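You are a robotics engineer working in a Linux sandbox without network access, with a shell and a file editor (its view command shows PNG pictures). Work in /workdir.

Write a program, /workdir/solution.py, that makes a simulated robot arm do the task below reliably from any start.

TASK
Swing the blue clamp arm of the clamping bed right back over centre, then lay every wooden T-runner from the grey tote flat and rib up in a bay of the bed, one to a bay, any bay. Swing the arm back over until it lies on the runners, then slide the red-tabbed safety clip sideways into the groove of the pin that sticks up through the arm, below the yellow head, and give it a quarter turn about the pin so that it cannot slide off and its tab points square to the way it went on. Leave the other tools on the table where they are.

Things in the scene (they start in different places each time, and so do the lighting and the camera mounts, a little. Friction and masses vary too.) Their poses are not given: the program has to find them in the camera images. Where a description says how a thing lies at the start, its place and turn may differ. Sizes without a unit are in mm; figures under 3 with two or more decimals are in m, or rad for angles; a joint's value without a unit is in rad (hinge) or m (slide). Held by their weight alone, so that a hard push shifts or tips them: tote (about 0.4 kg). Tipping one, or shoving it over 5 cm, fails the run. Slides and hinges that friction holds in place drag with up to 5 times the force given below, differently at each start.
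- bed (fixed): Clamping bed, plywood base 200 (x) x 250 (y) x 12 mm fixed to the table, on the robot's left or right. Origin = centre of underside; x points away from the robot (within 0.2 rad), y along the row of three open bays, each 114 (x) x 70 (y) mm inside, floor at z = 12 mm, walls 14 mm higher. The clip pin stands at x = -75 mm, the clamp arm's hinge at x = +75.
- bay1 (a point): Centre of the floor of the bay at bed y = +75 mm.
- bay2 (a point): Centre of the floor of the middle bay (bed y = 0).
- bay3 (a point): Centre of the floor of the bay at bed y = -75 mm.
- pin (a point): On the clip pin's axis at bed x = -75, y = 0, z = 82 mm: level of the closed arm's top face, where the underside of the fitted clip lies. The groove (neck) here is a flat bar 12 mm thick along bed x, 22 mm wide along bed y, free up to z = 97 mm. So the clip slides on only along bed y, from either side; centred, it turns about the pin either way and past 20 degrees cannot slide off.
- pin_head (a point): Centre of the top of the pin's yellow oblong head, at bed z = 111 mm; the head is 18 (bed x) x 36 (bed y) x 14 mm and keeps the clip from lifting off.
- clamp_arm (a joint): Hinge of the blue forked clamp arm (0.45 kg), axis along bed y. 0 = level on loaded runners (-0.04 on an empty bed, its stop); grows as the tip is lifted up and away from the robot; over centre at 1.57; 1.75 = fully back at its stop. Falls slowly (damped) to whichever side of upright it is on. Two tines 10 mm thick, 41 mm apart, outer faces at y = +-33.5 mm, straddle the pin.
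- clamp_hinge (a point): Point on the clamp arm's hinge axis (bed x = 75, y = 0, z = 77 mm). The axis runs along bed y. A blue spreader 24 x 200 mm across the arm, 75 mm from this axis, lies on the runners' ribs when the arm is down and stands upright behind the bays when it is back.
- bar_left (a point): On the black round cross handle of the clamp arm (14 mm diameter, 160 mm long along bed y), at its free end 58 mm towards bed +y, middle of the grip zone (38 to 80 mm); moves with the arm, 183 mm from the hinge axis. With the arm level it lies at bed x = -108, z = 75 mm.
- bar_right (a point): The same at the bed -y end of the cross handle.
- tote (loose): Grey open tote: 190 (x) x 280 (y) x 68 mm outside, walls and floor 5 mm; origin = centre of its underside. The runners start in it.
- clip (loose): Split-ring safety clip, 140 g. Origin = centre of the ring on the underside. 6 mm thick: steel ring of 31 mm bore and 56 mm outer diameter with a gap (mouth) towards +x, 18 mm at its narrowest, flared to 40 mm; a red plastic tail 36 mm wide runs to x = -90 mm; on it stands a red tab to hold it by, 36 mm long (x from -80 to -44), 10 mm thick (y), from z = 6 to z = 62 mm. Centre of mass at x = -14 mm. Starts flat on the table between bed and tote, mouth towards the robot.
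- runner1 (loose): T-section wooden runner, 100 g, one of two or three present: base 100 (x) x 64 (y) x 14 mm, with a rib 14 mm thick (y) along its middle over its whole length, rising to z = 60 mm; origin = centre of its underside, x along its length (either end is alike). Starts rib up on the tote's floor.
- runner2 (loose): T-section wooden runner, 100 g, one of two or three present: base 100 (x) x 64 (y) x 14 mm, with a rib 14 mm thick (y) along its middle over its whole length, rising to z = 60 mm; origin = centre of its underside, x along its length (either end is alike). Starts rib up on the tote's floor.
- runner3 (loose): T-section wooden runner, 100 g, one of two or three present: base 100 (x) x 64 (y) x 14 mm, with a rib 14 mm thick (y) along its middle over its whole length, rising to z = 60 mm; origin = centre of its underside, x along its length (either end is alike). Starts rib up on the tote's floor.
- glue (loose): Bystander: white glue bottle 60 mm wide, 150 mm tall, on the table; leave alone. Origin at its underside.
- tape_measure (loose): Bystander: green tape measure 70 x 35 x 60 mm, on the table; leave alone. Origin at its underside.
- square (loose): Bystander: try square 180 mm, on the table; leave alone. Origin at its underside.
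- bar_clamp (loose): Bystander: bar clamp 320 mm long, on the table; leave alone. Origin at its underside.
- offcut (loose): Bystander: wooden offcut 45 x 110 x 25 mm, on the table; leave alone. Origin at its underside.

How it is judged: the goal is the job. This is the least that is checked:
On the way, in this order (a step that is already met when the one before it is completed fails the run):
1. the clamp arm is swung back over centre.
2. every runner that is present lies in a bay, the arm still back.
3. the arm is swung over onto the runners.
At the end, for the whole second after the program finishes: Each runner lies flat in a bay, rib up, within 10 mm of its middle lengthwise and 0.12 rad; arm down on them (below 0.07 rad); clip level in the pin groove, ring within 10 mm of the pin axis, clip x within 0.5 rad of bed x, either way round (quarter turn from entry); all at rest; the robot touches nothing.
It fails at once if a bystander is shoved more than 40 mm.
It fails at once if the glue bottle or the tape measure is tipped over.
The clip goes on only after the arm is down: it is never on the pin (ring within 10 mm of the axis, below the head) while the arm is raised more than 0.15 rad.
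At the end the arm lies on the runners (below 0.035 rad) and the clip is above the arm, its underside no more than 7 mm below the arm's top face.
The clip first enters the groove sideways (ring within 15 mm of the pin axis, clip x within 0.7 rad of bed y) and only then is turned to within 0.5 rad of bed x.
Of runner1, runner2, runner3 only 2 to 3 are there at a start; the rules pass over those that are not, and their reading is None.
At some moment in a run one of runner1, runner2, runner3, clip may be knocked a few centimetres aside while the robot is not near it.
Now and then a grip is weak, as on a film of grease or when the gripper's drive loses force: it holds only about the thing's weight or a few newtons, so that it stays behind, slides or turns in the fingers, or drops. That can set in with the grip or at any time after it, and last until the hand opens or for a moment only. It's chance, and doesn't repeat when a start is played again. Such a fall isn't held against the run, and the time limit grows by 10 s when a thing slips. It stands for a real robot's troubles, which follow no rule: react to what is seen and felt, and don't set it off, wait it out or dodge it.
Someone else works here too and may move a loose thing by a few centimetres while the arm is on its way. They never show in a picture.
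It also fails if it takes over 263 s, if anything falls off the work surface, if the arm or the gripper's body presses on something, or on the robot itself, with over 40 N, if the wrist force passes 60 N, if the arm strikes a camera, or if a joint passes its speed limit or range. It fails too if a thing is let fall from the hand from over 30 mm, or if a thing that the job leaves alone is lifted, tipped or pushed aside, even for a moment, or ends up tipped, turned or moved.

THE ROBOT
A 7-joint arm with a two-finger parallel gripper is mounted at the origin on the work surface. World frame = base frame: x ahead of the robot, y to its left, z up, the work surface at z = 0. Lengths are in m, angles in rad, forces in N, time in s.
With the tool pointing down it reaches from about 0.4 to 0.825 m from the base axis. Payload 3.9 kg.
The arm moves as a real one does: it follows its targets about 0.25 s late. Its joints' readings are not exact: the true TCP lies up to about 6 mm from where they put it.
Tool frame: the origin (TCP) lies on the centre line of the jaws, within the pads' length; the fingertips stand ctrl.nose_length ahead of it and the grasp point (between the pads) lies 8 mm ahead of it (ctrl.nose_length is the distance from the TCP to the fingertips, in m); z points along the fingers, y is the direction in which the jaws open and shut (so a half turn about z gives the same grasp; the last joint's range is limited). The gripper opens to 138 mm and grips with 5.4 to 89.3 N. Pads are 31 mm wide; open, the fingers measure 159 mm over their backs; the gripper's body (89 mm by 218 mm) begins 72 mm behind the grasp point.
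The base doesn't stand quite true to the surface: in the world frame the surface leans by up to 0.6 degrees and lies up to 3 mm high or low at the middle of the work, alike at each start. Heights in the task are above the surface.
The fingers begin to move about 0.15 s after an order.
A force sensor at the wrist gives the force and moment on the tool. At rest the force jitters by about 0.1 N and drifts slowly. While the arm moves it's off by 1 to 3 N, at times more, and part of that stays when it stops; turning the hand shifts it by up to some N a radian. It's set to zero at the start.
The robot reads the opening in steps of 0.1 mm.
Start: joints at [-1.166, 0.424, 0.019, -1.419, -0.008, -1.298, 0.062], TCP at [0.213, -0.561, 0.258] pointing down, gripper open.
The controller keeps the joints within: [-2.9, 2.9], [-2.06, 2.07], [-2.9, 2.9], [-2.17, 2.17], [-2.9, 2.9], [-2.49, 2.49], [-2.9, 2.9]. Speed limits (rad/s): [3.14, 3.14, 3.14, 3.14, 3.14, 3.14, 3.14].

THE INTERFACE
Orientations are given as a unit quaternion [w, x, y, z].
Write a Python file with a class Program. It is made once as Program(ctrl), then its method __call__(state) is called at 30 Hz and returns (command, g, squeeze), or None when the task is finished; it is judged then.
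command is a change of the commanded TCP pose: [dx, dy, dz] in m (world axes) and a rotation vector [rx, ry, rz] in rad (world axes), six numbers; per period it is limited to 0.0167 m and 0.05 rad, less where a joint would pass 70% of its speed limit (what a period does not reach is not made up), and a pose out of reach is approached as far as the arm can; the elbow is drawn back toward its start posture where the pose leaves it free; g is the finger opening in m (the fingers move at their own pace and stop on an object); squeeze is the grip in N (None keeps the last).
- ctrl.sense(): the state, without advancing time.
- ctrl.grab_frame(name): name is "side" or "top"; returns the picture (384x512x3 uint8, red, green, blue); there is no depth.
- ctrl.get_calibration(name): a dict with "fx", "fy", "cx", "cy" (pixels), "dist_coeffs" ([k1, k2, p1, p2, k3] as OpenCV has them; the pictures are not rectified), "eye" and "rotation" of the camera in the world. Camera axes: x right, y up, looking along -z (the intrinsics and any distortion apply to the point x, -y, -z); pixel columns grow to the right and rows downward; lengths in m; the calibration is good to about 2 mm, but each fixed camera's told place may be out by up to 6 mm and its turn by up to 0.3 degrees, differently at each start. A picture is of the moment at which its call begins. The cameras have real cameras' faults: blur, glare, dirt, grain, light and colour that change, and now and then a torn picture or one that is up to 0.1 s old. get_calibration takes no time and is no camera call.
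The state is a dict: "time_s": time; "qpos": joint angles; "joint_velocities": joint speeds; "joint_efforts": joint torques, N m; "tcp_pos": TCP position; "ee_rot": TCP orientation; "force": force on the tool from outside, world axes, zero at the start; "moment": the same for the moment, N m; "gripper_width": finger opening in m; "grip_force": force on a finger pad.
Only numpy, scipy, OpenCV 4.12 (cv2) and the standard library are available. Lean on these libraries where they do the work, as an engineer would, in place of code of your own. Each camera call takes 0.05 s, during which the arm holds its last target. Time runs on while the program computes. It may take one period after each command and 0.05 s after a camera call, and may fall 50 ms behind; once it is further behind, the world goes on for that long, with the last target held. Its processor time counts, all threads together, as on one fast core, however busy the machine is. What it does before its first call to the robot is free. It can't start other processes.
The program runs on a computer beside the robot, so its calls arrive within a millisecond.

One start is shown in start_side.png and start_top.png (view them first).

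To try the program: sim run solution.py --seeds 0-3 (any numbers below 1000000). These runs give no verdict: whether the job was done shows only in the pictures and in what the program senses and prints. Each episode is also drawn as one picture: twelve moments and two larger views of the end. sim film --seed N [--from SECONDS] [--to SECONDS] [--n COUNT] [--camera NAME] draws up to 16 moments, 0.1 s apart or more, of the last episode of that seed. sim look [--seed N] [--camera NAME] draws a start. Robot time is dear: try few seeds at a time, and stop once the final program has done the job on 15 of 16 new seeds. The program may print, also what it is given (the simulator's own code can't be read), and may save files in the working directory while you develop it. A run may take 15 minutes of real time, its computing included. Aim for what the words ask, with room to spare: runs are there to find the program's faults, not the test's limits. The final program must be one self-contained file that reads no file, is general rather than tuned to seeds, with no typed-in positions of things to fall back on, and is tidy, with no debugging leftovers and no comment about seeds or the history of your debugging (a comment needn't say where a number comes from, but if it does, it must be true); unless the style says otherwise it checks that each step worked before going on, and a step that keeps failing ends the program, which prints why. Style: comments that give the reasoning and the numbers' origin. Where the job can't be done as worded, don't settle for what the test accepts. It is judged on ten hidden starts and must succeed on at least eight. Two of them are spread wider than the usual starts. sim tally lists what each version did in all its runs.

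View /workdir/start_side.png

View /workdir/start_top.png

```bash
cd /workdir; ls -la; sim --help; sim run --help; sim look --help; sim film --help; nproc; python3 -c "import cv2,scipy,numpy;print(cv2.__version__,scipy.__version__,numpy.__version__)"; pip list 2>/dev/null
```

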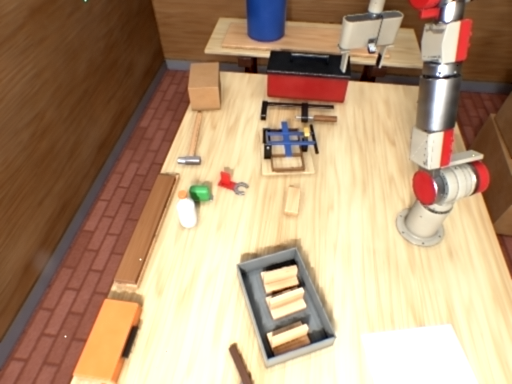

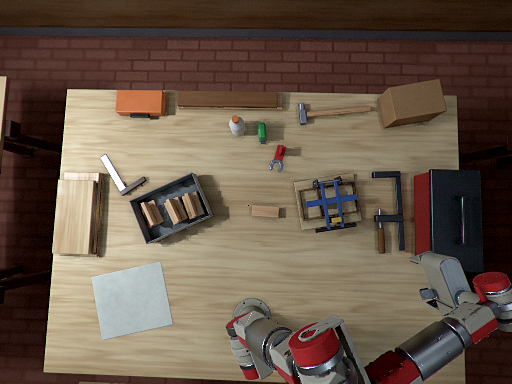

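```text
total 564
drwxr-xr-x  3 agent agent   4096 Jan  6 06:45 .
drwxr-xr-x 23 root  root    4096 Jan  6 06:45 ..
drwxr-xr-x  2 agent agent   4096 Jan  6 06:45 pics
-rw-r--r--  1 agent agent 235115 Jan  1  1970 start_side.png
-rw-r--r--  1 agent agent 323960 Jan  1  1970 start_top.png
usage: sim [-h] {run,look,film,tally} ...

positional arguments:
  {run,look,film,tally}

options:
  -h, --help            show this help message and exit
usage: sim run [-h] [--seeds SEEDS] [--film] program

positional arguments:
  program

options:
  -h, --help     show this help message and exit
  --seeds SEEDS
  --film
usage: sim look [-h] [--seed SEED] [--camera CAMERA]

options:
  -h, --help       show this help message and exit
  --seed SEED
  --camera CAMERA
usage: sim film [-h] [--seed SEED] [--from START] [--to STOP] [--n N]
                [--camera CAMERA]

options:
  -h, --help       show this help message and exit
  --seed SEED
  --from START
  --to STOP
  --n N
  --camera CAMERA
4
4.12.0 1.16.1 2.3.5
```

```bash
cd /workdir; mkdir -p dev data; cat > dev/probe.py <<'E'
import numpy as np, cv2, pickle, time, os
class Program:
    def __init__(s, ctrl):
        s.c=ctrl
        print([a for a in dir(ctrl) if not a.startswith('_')], ctrl.nose_length)
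        for n in ('top','side'): print(n, ctrl.get_calibration(n))
        print(ctrl.sense())
    def __call__(s, st):
        c=s.c
        d={n:dict(cal=c.get_calibration(n), im=[c.grab_frame(n) for i in range(6)]) for n in ('top','side')}
        d['st']=c.sense()
        k=len([f for f in os.listdir('/workdir/data') if f.startswith('p')])
        pickle.dump(d,open('/workdir/data/p%d_%d.pkl'%(k,os.getpid()),'wb'))
        return None
E
time sim run dev/probe.py --seeds 0; ls data pics; sim look --seed 1; sim tally
```

```text
seed 0: ran (1.9 s)
  peaks (forces smoothed over 0.04 s; joint_speed as a share of its limit): {'wrist_N': 0.78, 'joint_speed': 0.0}
  printed:
    ['IKError', 'get_calibration', 'grab_frame', 'nose_length', 'sense'] 0.019
    top {'fx': 292.944, 'fy': 292.98400000000004, 'cx': 257.092, 'cy': 187.996, 'dist_coeffs': array([-0.03299,  0.0374 ,  0.00034, -0.00014, -0.01302]), 'eye': array([ 0.4012587 , -0.03749409,  1.23881152]), 'rotation': array([ 0.70953716,  0.04566436, -0.03907442, -0.7021004 ])}
    side {'fx': 351.8186666666667, 'fy': 351.8186666666667, 'cx': 255.5, 'cy': 191.5, 'dist_coeffs': array([-0.05,  0.06,  0.  ,  0.  ,  0.  ]), 'eye': array([0.44986295, 0.71545965, 1.01211732]), 'rotation': array([-0.05346491, -0.02187619,  0.33362285,  0.94093503])}
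    {'time_s': 0.0, 'qpos': array([-1.16200793,  0.42434396,  0.02597267, -1.42804939, -0.00549325,
           -1.29990177,  0.05948871]), 'joint_velocities': array([-0.01533097, -0.00208227, -0.00162778,  0.00126285,  0.00942098,
            0.00458498, -0.00183291]), 'joint_efforts': array([-9.50065798e-01, -4.18341568e+01, -1.73205462e+00,  1.22459240e+01,
           -9.24833981e-01, -4.19871029e-02,  1.54887533e-02]), 'tcp_pos': array([ 0.21777143, -0.55471571,  0.25383397]), 'ee_rot': array([-0.00503375,  0.82637208, -0.56309321, -0.00314484]), 'force': array([0., 0., 0.]), 'moment': array([-0.00361739, -0.00233986, -0.00544113]), 'grip_force': 0.0, 'gripper_width': 0.137592}
1 run
data:
p0_882.pkl

pics:
picture: /workdir/pics/look_1.png
version 1, dev/probe.py: 1 runs, on seeds 0; peak wrist force 1 N, highest fall 0 mm, largest shift of a thing to be left alone 0 mm
The program as it stands hasn't run.

real	0m19.416s
user	0m0.041s
sys	0m0.004s
```

```bash
cd /workdir; time sim run dev/probe.py --seeds 1-11 | grep -E "seed|top|side" | cut -c1-330; ls data pics
```

View /workdir/pics/look_1.png

```text
seed 1: ran (1.9 s)
    top {'fx': 292.944, 'fy': 292.98400000000004, 'cx': 257.092, 'cy': 187.996, 'dist_coeffs': array([-0.03299,  0.0374 ,  0.00034, -0.00014, -0.01302]), 'eye': array([ 0.40066502, -0.01666562,  1.2208732 ]), 'rotation': array([ 0.71109963,  0.03787922, -0.04951975, -0.70032155])}
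    side {'fx': 351.8186666666667, 'fy': 351.8186666666667, 'cx': 255.5, 'cy': 191.5, 'dist_coeffs': array([-0.05,  0.06,  0.  ,  0.  ,  0.  ]), 'eye': array([0.46635194, 0.71292973, 1.00796103]), 'rotation': array([-0.03407584, -0.01442684,  0.33550062,  0.94131293])}
seed 2: ran (1.9 s)
    top {'fx': 292.944, 'fy': 292.98400000000004, 'cx': 257.092, 'cy': 187.996, 'dist_coeffs': array([-0.03299,  0.0374 ,  0.00034, -0.00014, -0.01302]), 'eye': array([ 0.39848105, -0.04533379,  1.22187116]), 'rotation': array([ 0.705808  ,  0.05530424, -0.02753761, -0.70570404])}
    side {'fx': 351.8186666666667, 'fy': 351.8186666666667, 'cx': 255.5, 'cy': 191.5, 'dist_coeffs': array([-0.05,  0.06,  0.  ,  0.  ,  0.  ]), 'eye': array([0.45132996, 0.72377085, 1.01613648]), 'rotation': array([-0.06124511, -0.01855483,  0.33532135,  0.93992784])}
seed 3: ran (1.9 s)
    top {'fx': 292.944, 'fy': 292.98400000000004, 'cx': 257.092, 'cy': 187.996, 'dist_coeffs': array([-0.03299,  0.0374 ,  0.00034, -0.00014, -0.01302]), 'eye': array([ 0.42730078, -0.04912757,  1.25482506]), 'rotation': array([ 0.71160378,  0.03297087, -0.02307328, -0.70142755])}
    side {'fx': 351.8186666666667, 'fy': 351.8186666666667, 'cx': 255.5, 'cy': 191.5, 'dist_coeffs': array([-0.05,  0.06,  0.  ,  0.  ,  0.  ]), 'eye': array([0.46729855, 0.72602756, 1.00504781]), 'rotation': array([-0.04471823, -0.01342003,  0.32858959,  0.94331811])}
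seed 4: ran (1.9 s)
    top {'fx': 292.944, 'fy': 292.98400000000004, 'cx': 257.092, 'cy': 187.996, 'dist_coeffs': array([-0.03299,  0.0374 ,  0.00034, -0.00014, -0.01302]), 'eye': array([ 0.41729319, -0.04604147,  1.24445391]), 'rotation': array([-0.69593401, -0.04564285,  0.03835593,  0.71562658])}
    side {'fx': 351.8186666666667, 'fy': 351.8186666666667, 'cx': 255.5, 'cy': 191.5, 'dist_coeffs': array([-0.05,  0.06,  0.  ,  0.  ,  0.  ]), 'eye': array([0.44289399, 0.72442766, 1.00610231]), 'rotation': array([-0.06062716, -0.02812001,  0.33429   ,  0.94009777])}
seed 5: ran (2.2 s, 0.3 s of it while the program computed)
    top {'fx': 292.944, 'fy': 292.98400000000004, 'cx': 257.092, 'cy': 187.996, 'dist_coeffs': array([-0.03299,  0.0374 ,  0.00034, -0.00014, -0.01302]), 'eye': array([ 0.40442301, -0.0378785 ,  1.25217437]), 'rotation': array([-0.70354064, -0.03973087,  0.03811428,  0.70851911])}
    side {'fx': 351.8186666666667, 'fy': 351.8186666666667, 'cx': 255.5, 'cy': 191.5, 'dist_coeffs': array([-0.05,  0.06,  0.  ,  0.  ,  0.  ]), 'eye': array([0.45625066, 0.71232999, 1.02621748]), 'rotation': array([-0.03255528, -0.01953548,  0.3277159 ,  0.94401314])}
seed 6: ran (1.9 s)
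    top {'fx': 292.944, 'fy': 292.98400000000004, 'cx': 257.092, 'cy': 187.996, 'dist_coeffs': array([-0.03299,  0.0374 ,  0.00034, -0.00014, -0.01302]), 'eye': array([ 0.39631967, -0.03269755,  1.2189144 ]), 'rotation': array([ 0.71198548,  0.04754669, -0.05014377, -0.6987858 ])}
    side {'fx': 351.8186666666667, 'fy': 351.8186666666667, 'cx': 255.5, 'cy': 191.5, 'dist_coeffs': array([-0.05,  0.06,  0.  ,  0.  ,  0.  ]), 'eye': array([0.45142675, 0.73929468, 0.99887539]), 'rotation': array([-0.05160138, -0.022421  ,  0.33390725,  0.94092537])}
seed 7: ran (1.9 s)
    top {'fx': 292.944, 'fy': 292.98400000000004, 'cx': 257.092, 'cy': 187.996, 'dist_coeffs': array([-0.03299,  0.0374 ,  0.00034, -0.00014, -0.01302]), 'eye': array([ 0.38550575, -0.03753228,  1.22913199]), 'rotation': array([ 0.71531222,  0.05657363, -0.04007558, -0.69535732])}
    side {'fx': 351.8186666666667, 'fy': 351.8186666666667, 'cx': 255.5, 'cy': 191.5, 'dist_coeffs': array([-0.05,  0.06,  0.  ,  0.  ,  0.  ]), 'eye': array([0.44251848, 0.70958519, 1.00588919]), 'rotation': array([-0.04140677, -0.02583281,  0.32682747,  0.94382305])}
seed 8: ran (1.9 s)
    top {'fx': 292.944, 'fy': 292.98400000000004, 'cx': 257.092, 'cy': 187.996, 'dist_coeffs': array([-0.03299,  0.0374 ,  0.00034, -0.00014, -0.01302]), 'eye': array([ 0.4005473 , -0.02344638,  1.25517107]), 'rotation': array([ 0.71341862,  0.04108149, -0.0421926 , -0.69825924])}
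    side {'fx': 351.8186666666667, 'fy': 351.8186666666667, 'cx': 255.5, 'cy': 191.5, 'dist_coeffs': array([-0.05,  0.06,  0.  ,  0.  ,  0.  ]), 'eye': array([0.47469536, 0.73322945, 1.00718186]), 'rotation': array([-0.05833228, -0.01473876,  0.3407242 ,  0.93823618])}
seed 9: ran (1.9 s)
    top {'fx': 292.944, 'fy': 292.98400000000004, 'cx': 257.092, 'cy': 187.996, 'dist_coeffs': array([-0.03299,  0.0374 ,  0.00034, -0.00014, -0.01302]), 'eye': array([ 0.41536014, -0.04260495,  1.23760335]), 'rotation': array([ 0.71126278,  0.05197387, -0.03428151, -0.70016338])}
    side {'fx': 351.8186666666667, 'fy': 351.8186666666667, 'cx': 255.5, 'cy': 191.5, 'dist_coeffs': array([-0.05,  0.06,  0.  ,  0.  ,  0.  ]), 'eye': array([0.44210292, 0.73641152, 1.01055525]), 'rotation': array([-0.06726792, -0.02333793,  0.33093188,  0.94096464])}
seed 10: ran (1.9 s)
    top {'fx': 292.944, 'fy': 292.98400000000004, 'cx': 257.092, 'cy': 187.996, 'dist_coeffs': array([-0.03299,  0.0374 ,  0.00034, -0.00014, -0.01302]), 'eye': array([ 0.39695951, -0.04454333,  1.24144696]), 'rotation': array([-0.69423871, -0.05807669,  0.02920734,  0.71680307])}
    side {'fx': 351.8186666666667, 'fy': 351.8186666666667, 'cx': 255.5, 'cy': 191.5, 'dist_coeffs': array([-0.05,  0.06,  0.  ,  0.  ,  0.  ]), 'eye': array([0.46058731, 0.73878512, 1.00527909]), 'rotation': array([-0.07129312, -0.01805643,  0.34238509,  0.93667695])}
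seed 11: ran (1.9 s)
    top {'fx': 292.944, 'fy': 292.98400000000004, 'cx': 257.092, 'cy': 187.996, 'dist_coeffs': array([-0.03299,  0.0374 ,  0.00034, -0.00014, -0.01302]), 'eye': array([ 0.41192842, -0.0363613 ,  1.25496023]), 'rotation': array([-0.70514439, -0.03978033,  0.02254435,  0.70758792])}
    side {'fx': 351.8186666666667, 'fy': 351.8186666666667, 'cx': 255.5, 'cy': 191.5, 'dist_coeffs': array([-0.05,  0.06,  0.  ,  0.  ,  0.  ]), 'eye': array([0.46660469, 0.70151713, 1.01643964]), 'rotation': array([-0.04357213, -0.02596659,  0.33498676,  0.94085657])}
data:
p0_882.pkl
p10_6255.pkl
p11_6712.pkl
p1_1573.pkl
p2_1577.pkl
p3_1571.pkl
p4_1575.pkl
p5_3396.pkl
p6_4054.pkl
p7_4060.pkl
p8_4057.pkl
p9_5358.pkl

pics:
look_1.png

real	0m43.694s
user	0m0.049s
sys	0m0.008s
```

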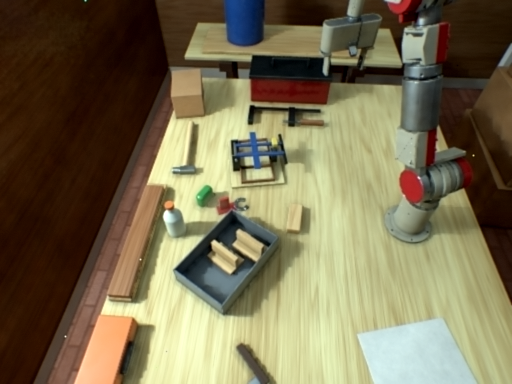

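```bash
cd /workdir; cat > dev/u.py <<'E'
import numpy as np, cv2, pickle, glob
from scipy.spatial.transform import Rotation as Rot
def load():
    fs=sorted(glob.glob('/workdir/data/p*.pkl'),key=lambda f:int(f.split('/p')[-1].split('_')[0]))
    return [pickle.load(open(f,'rb')) for f in fs]
def proj(cal,P):
    q=cal['rotation']; R=Rot.from_quat([q[1],q[2],q[3],q[0]]).as_matrix()
    c=(P-cal['eye'])@R; x=c[...,0]/-c[...,2]; y=c[...,1]/c[...,2]
    k1,k2,p1,p2,k3=cal['dist_coeffs']; r=x*x+y*y; d=1+k1*r+k2*r*r+k3*r**3
    return np.stack([cal['fx']*(x*d+2*p1*x*y+p2*(r+2*x*x))+cal['cx'],cal['fy']*(y*d+p1*(r+2*y*y)+2*p2*x*y)+cal['cy']],-1)
def rect(cal,im,z,x0=.25,x1=.95,y0=-.6,y1=.6,s=.002):
    X,Y=np.meshgrid(np.arange(x1,x0,-s),np.arange(y1,y0,-s),indexing='ij')
    u=proj(cal,np.stack([X,Y,X*0+z],-1)).astype(np.float32)
    return cv2.remap(im,u[...,0],u[...,1],cv2.INTER_CUBIC)
def save(f,im): cv2.imwrite('/workdir/pics/'+f,np.ascontiguousarray(im[...,::-1]).astype(np.uint8))
def grid(L,n):
    L=list(L)
    while len(L)%n: L.append(L[0]*0)
    return np.vstack([np.hstack(L[i:i+n]) for i in range(0,len(L),n)])
def med(d): return np.median(np.array(d['im']),0).astype(np.uint8)
E
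cd dev; python3 -c "
from u import *
D=load()
for n in ('top','side'): save(n+'.png',grid([rect(d[n]['cal'],med(d[n]),0.0) for d in D],3))
"
```

View /workdir/pics/top.png

View /workdir/pics/side.png

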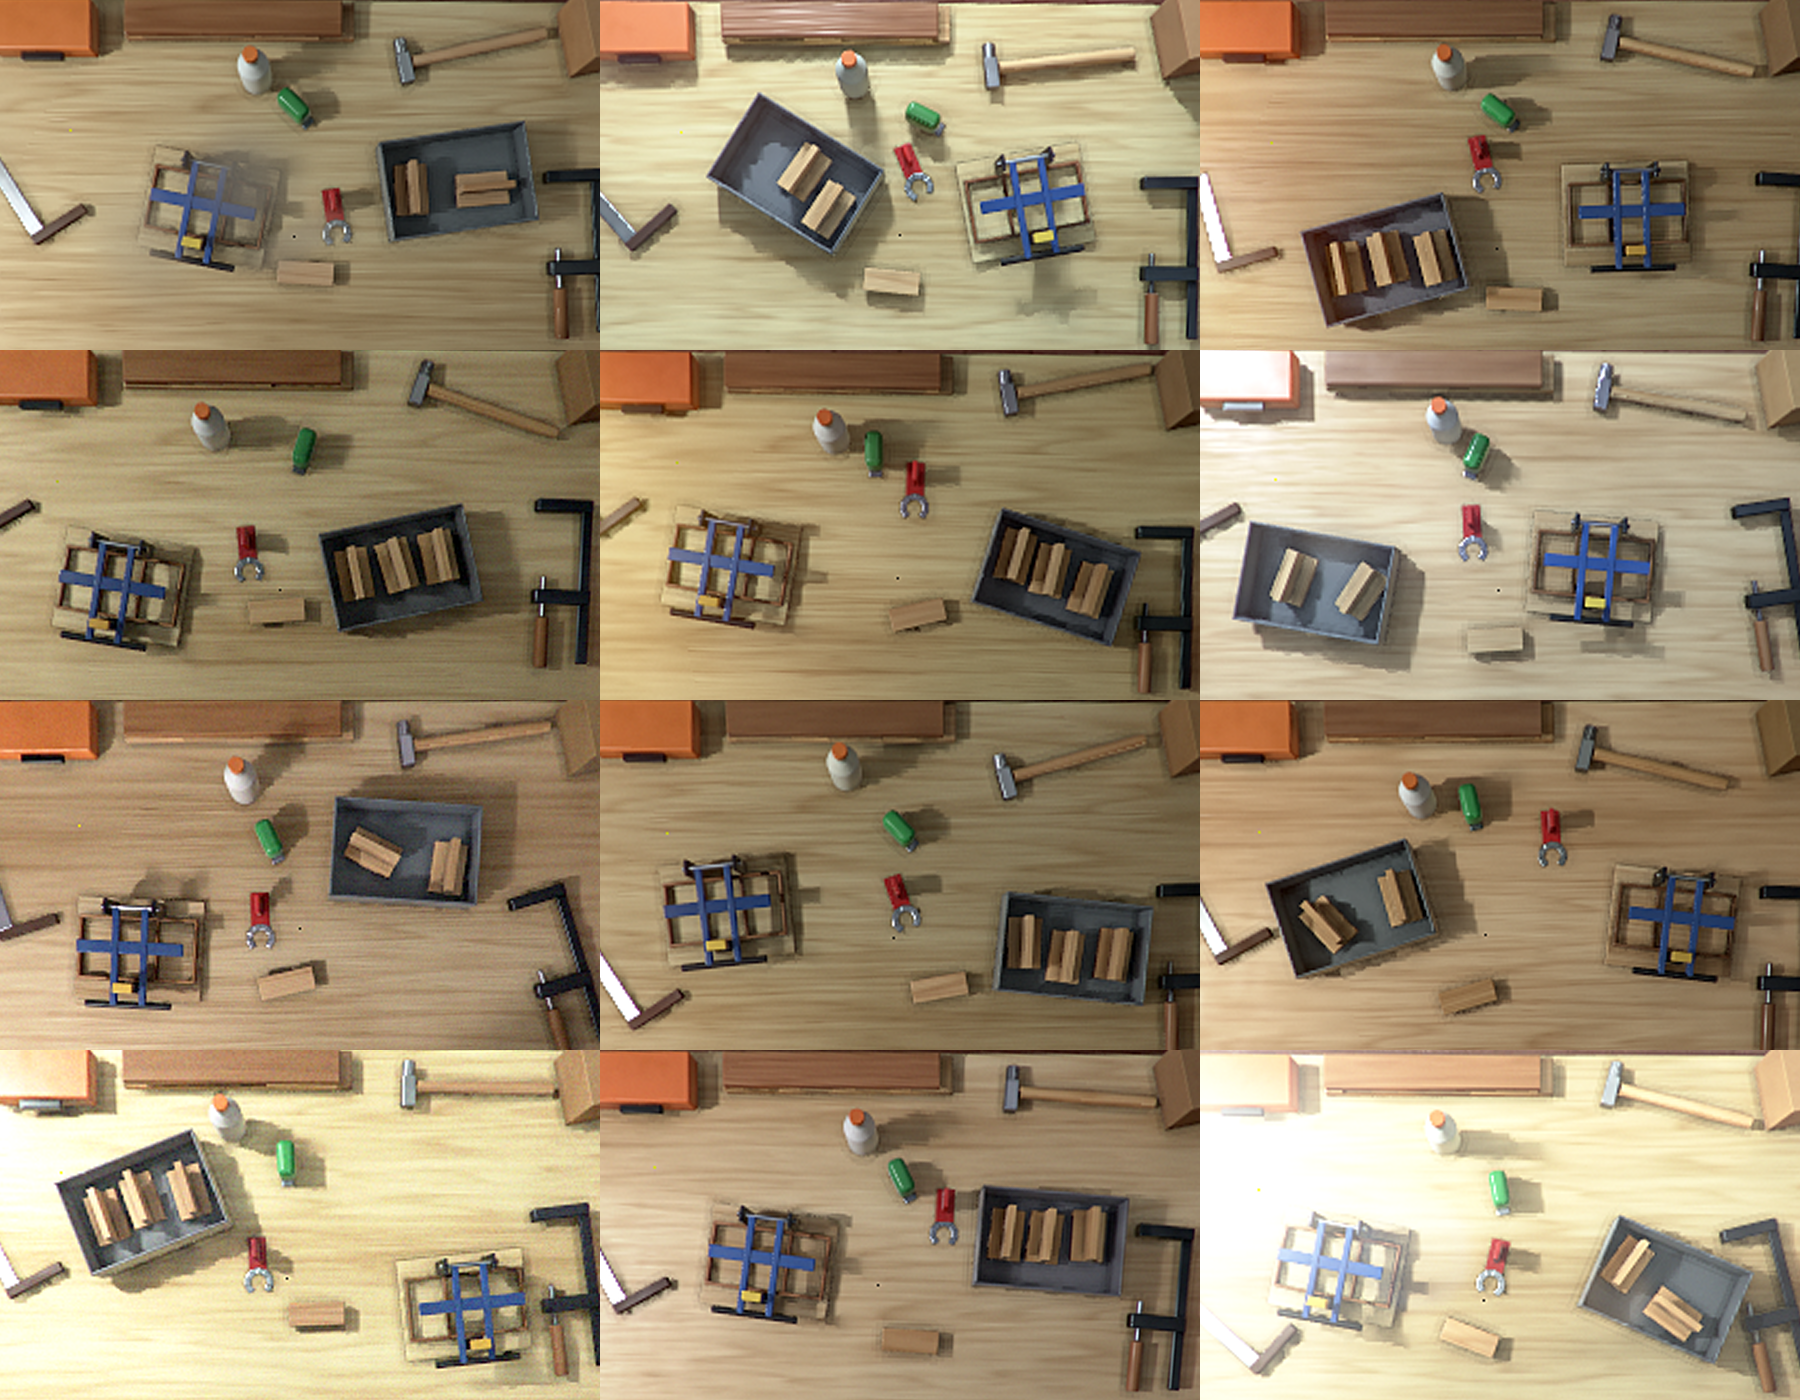

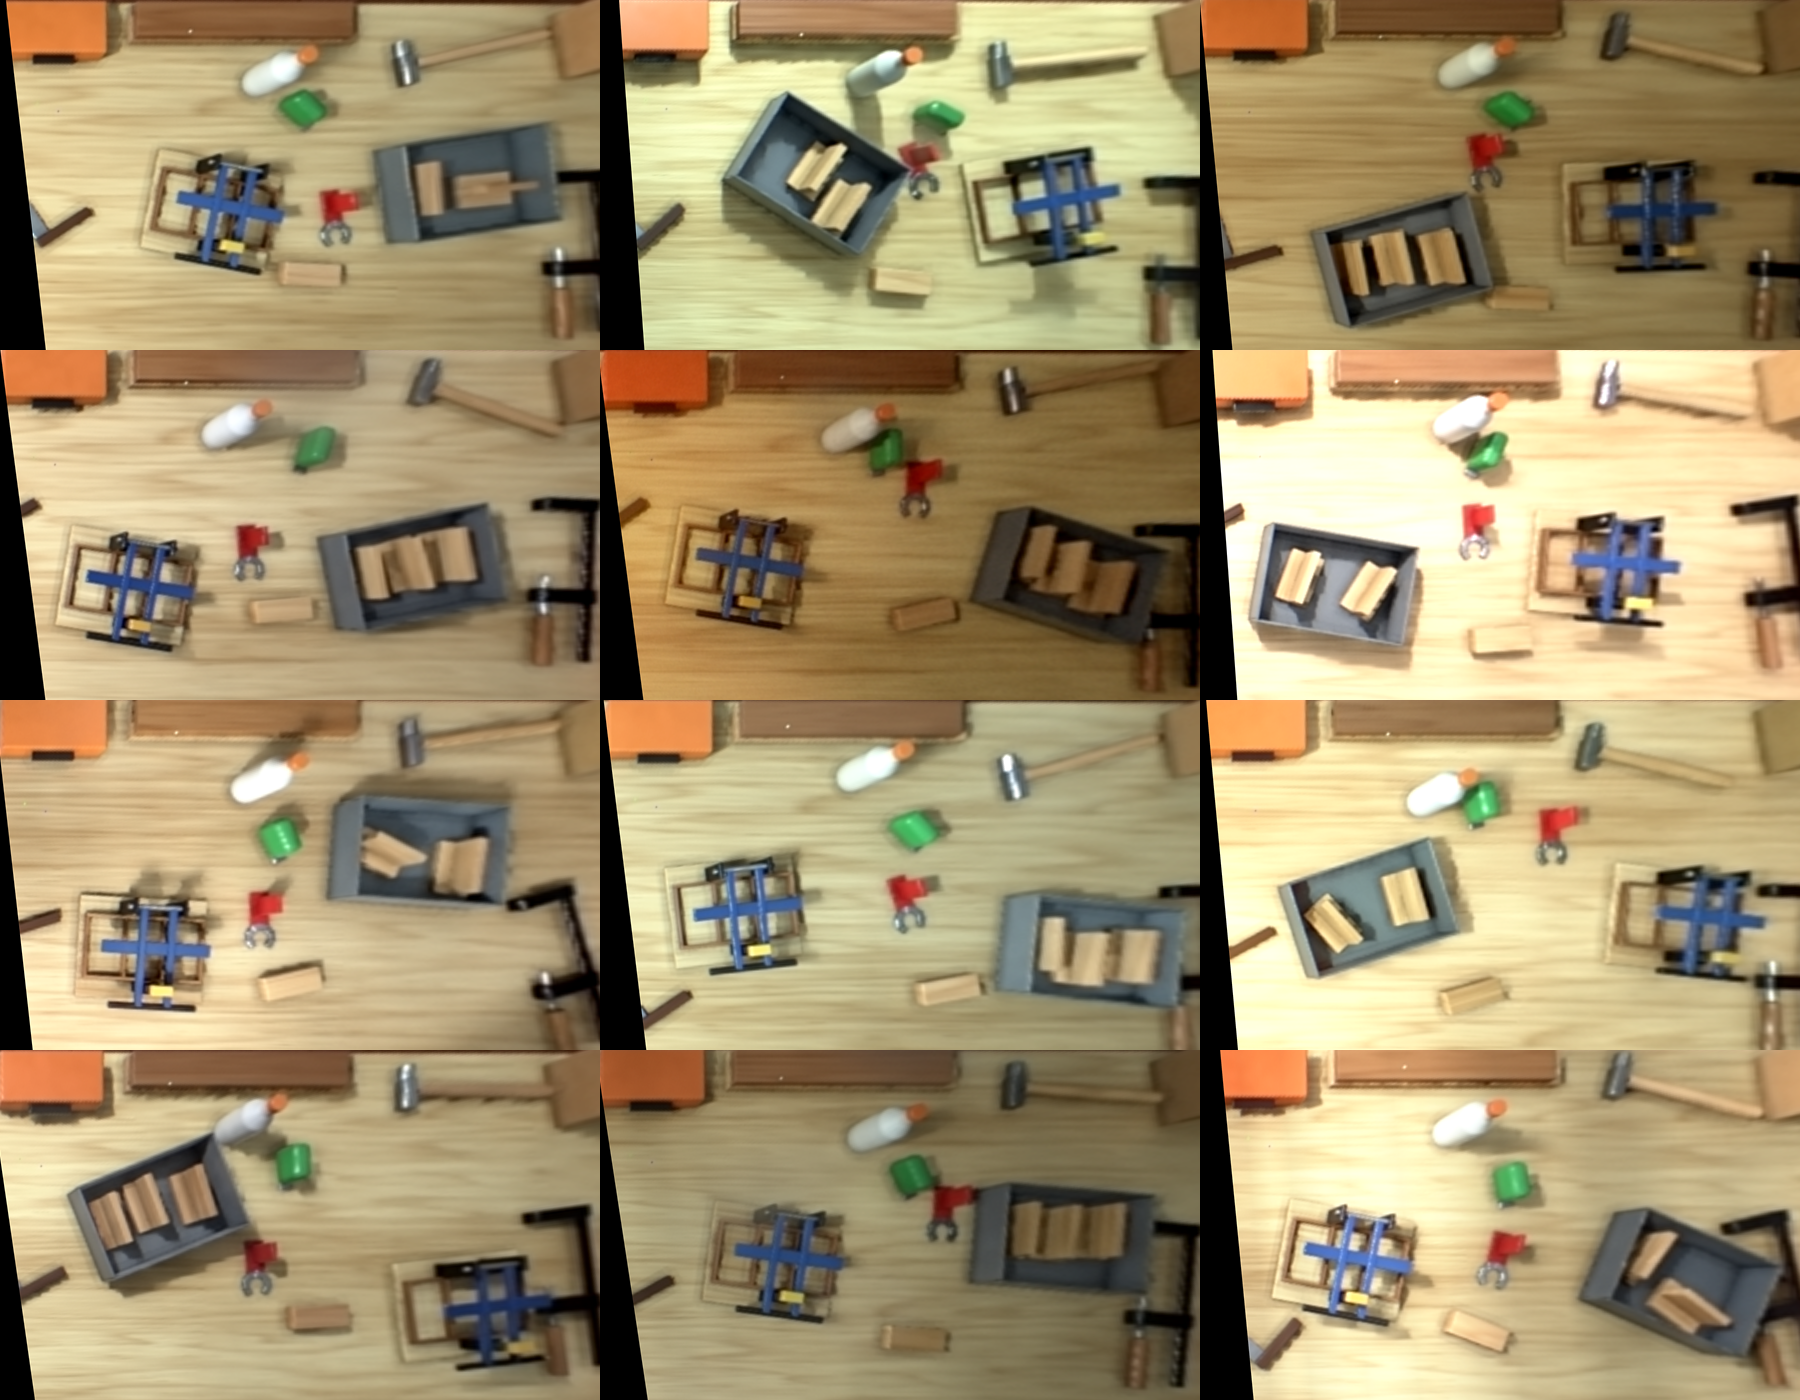

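```bash
cd /workdir/dev; python3 -c "
from u import *
D=load()
L=[]
for i,(x,y) in {7:(.52,.35),1:(.53,-.26),11:(.5,.32)}.items():
  for n in ('top','side'):
    u=proj(D[i][n]['cal'],np.array([x,y,.04])).astype(int)
    im=med(D[i][n])[u[1]-50:u[1]+50,u[0]-55:u[0]+55]
    L.append(cv2.resize(im,None,fx=6,fy=6,interpolation=cv2.INTER_CUBIC))
save('z.png',grid(L[::2]+L[1::2],3))
d=D[7]['top']['im']; print([np.std(d[i].astype(float)-d[0]) for i in range(6)],[x.mean() for x in d])
"; cd ..; sim look --seed 7 --camera foo
```

View /workdir/pics/z.png

```text
[np.float64(0.0), np.float64(9.127966858786207), np.float64(7.0999765155270005), np.float64(4.518459821631212), np.float64(11.314548758793615), np.float64(5.319802255017646)] [np.float64(74.97401428222656), np.float64(78.72509256998698), np.float64(78.50040690104167), np.float64(78.06707085503473), np.float64(79.02223205566406), np.float64(79.14681498209636)]
refused: cameras: side, top
```

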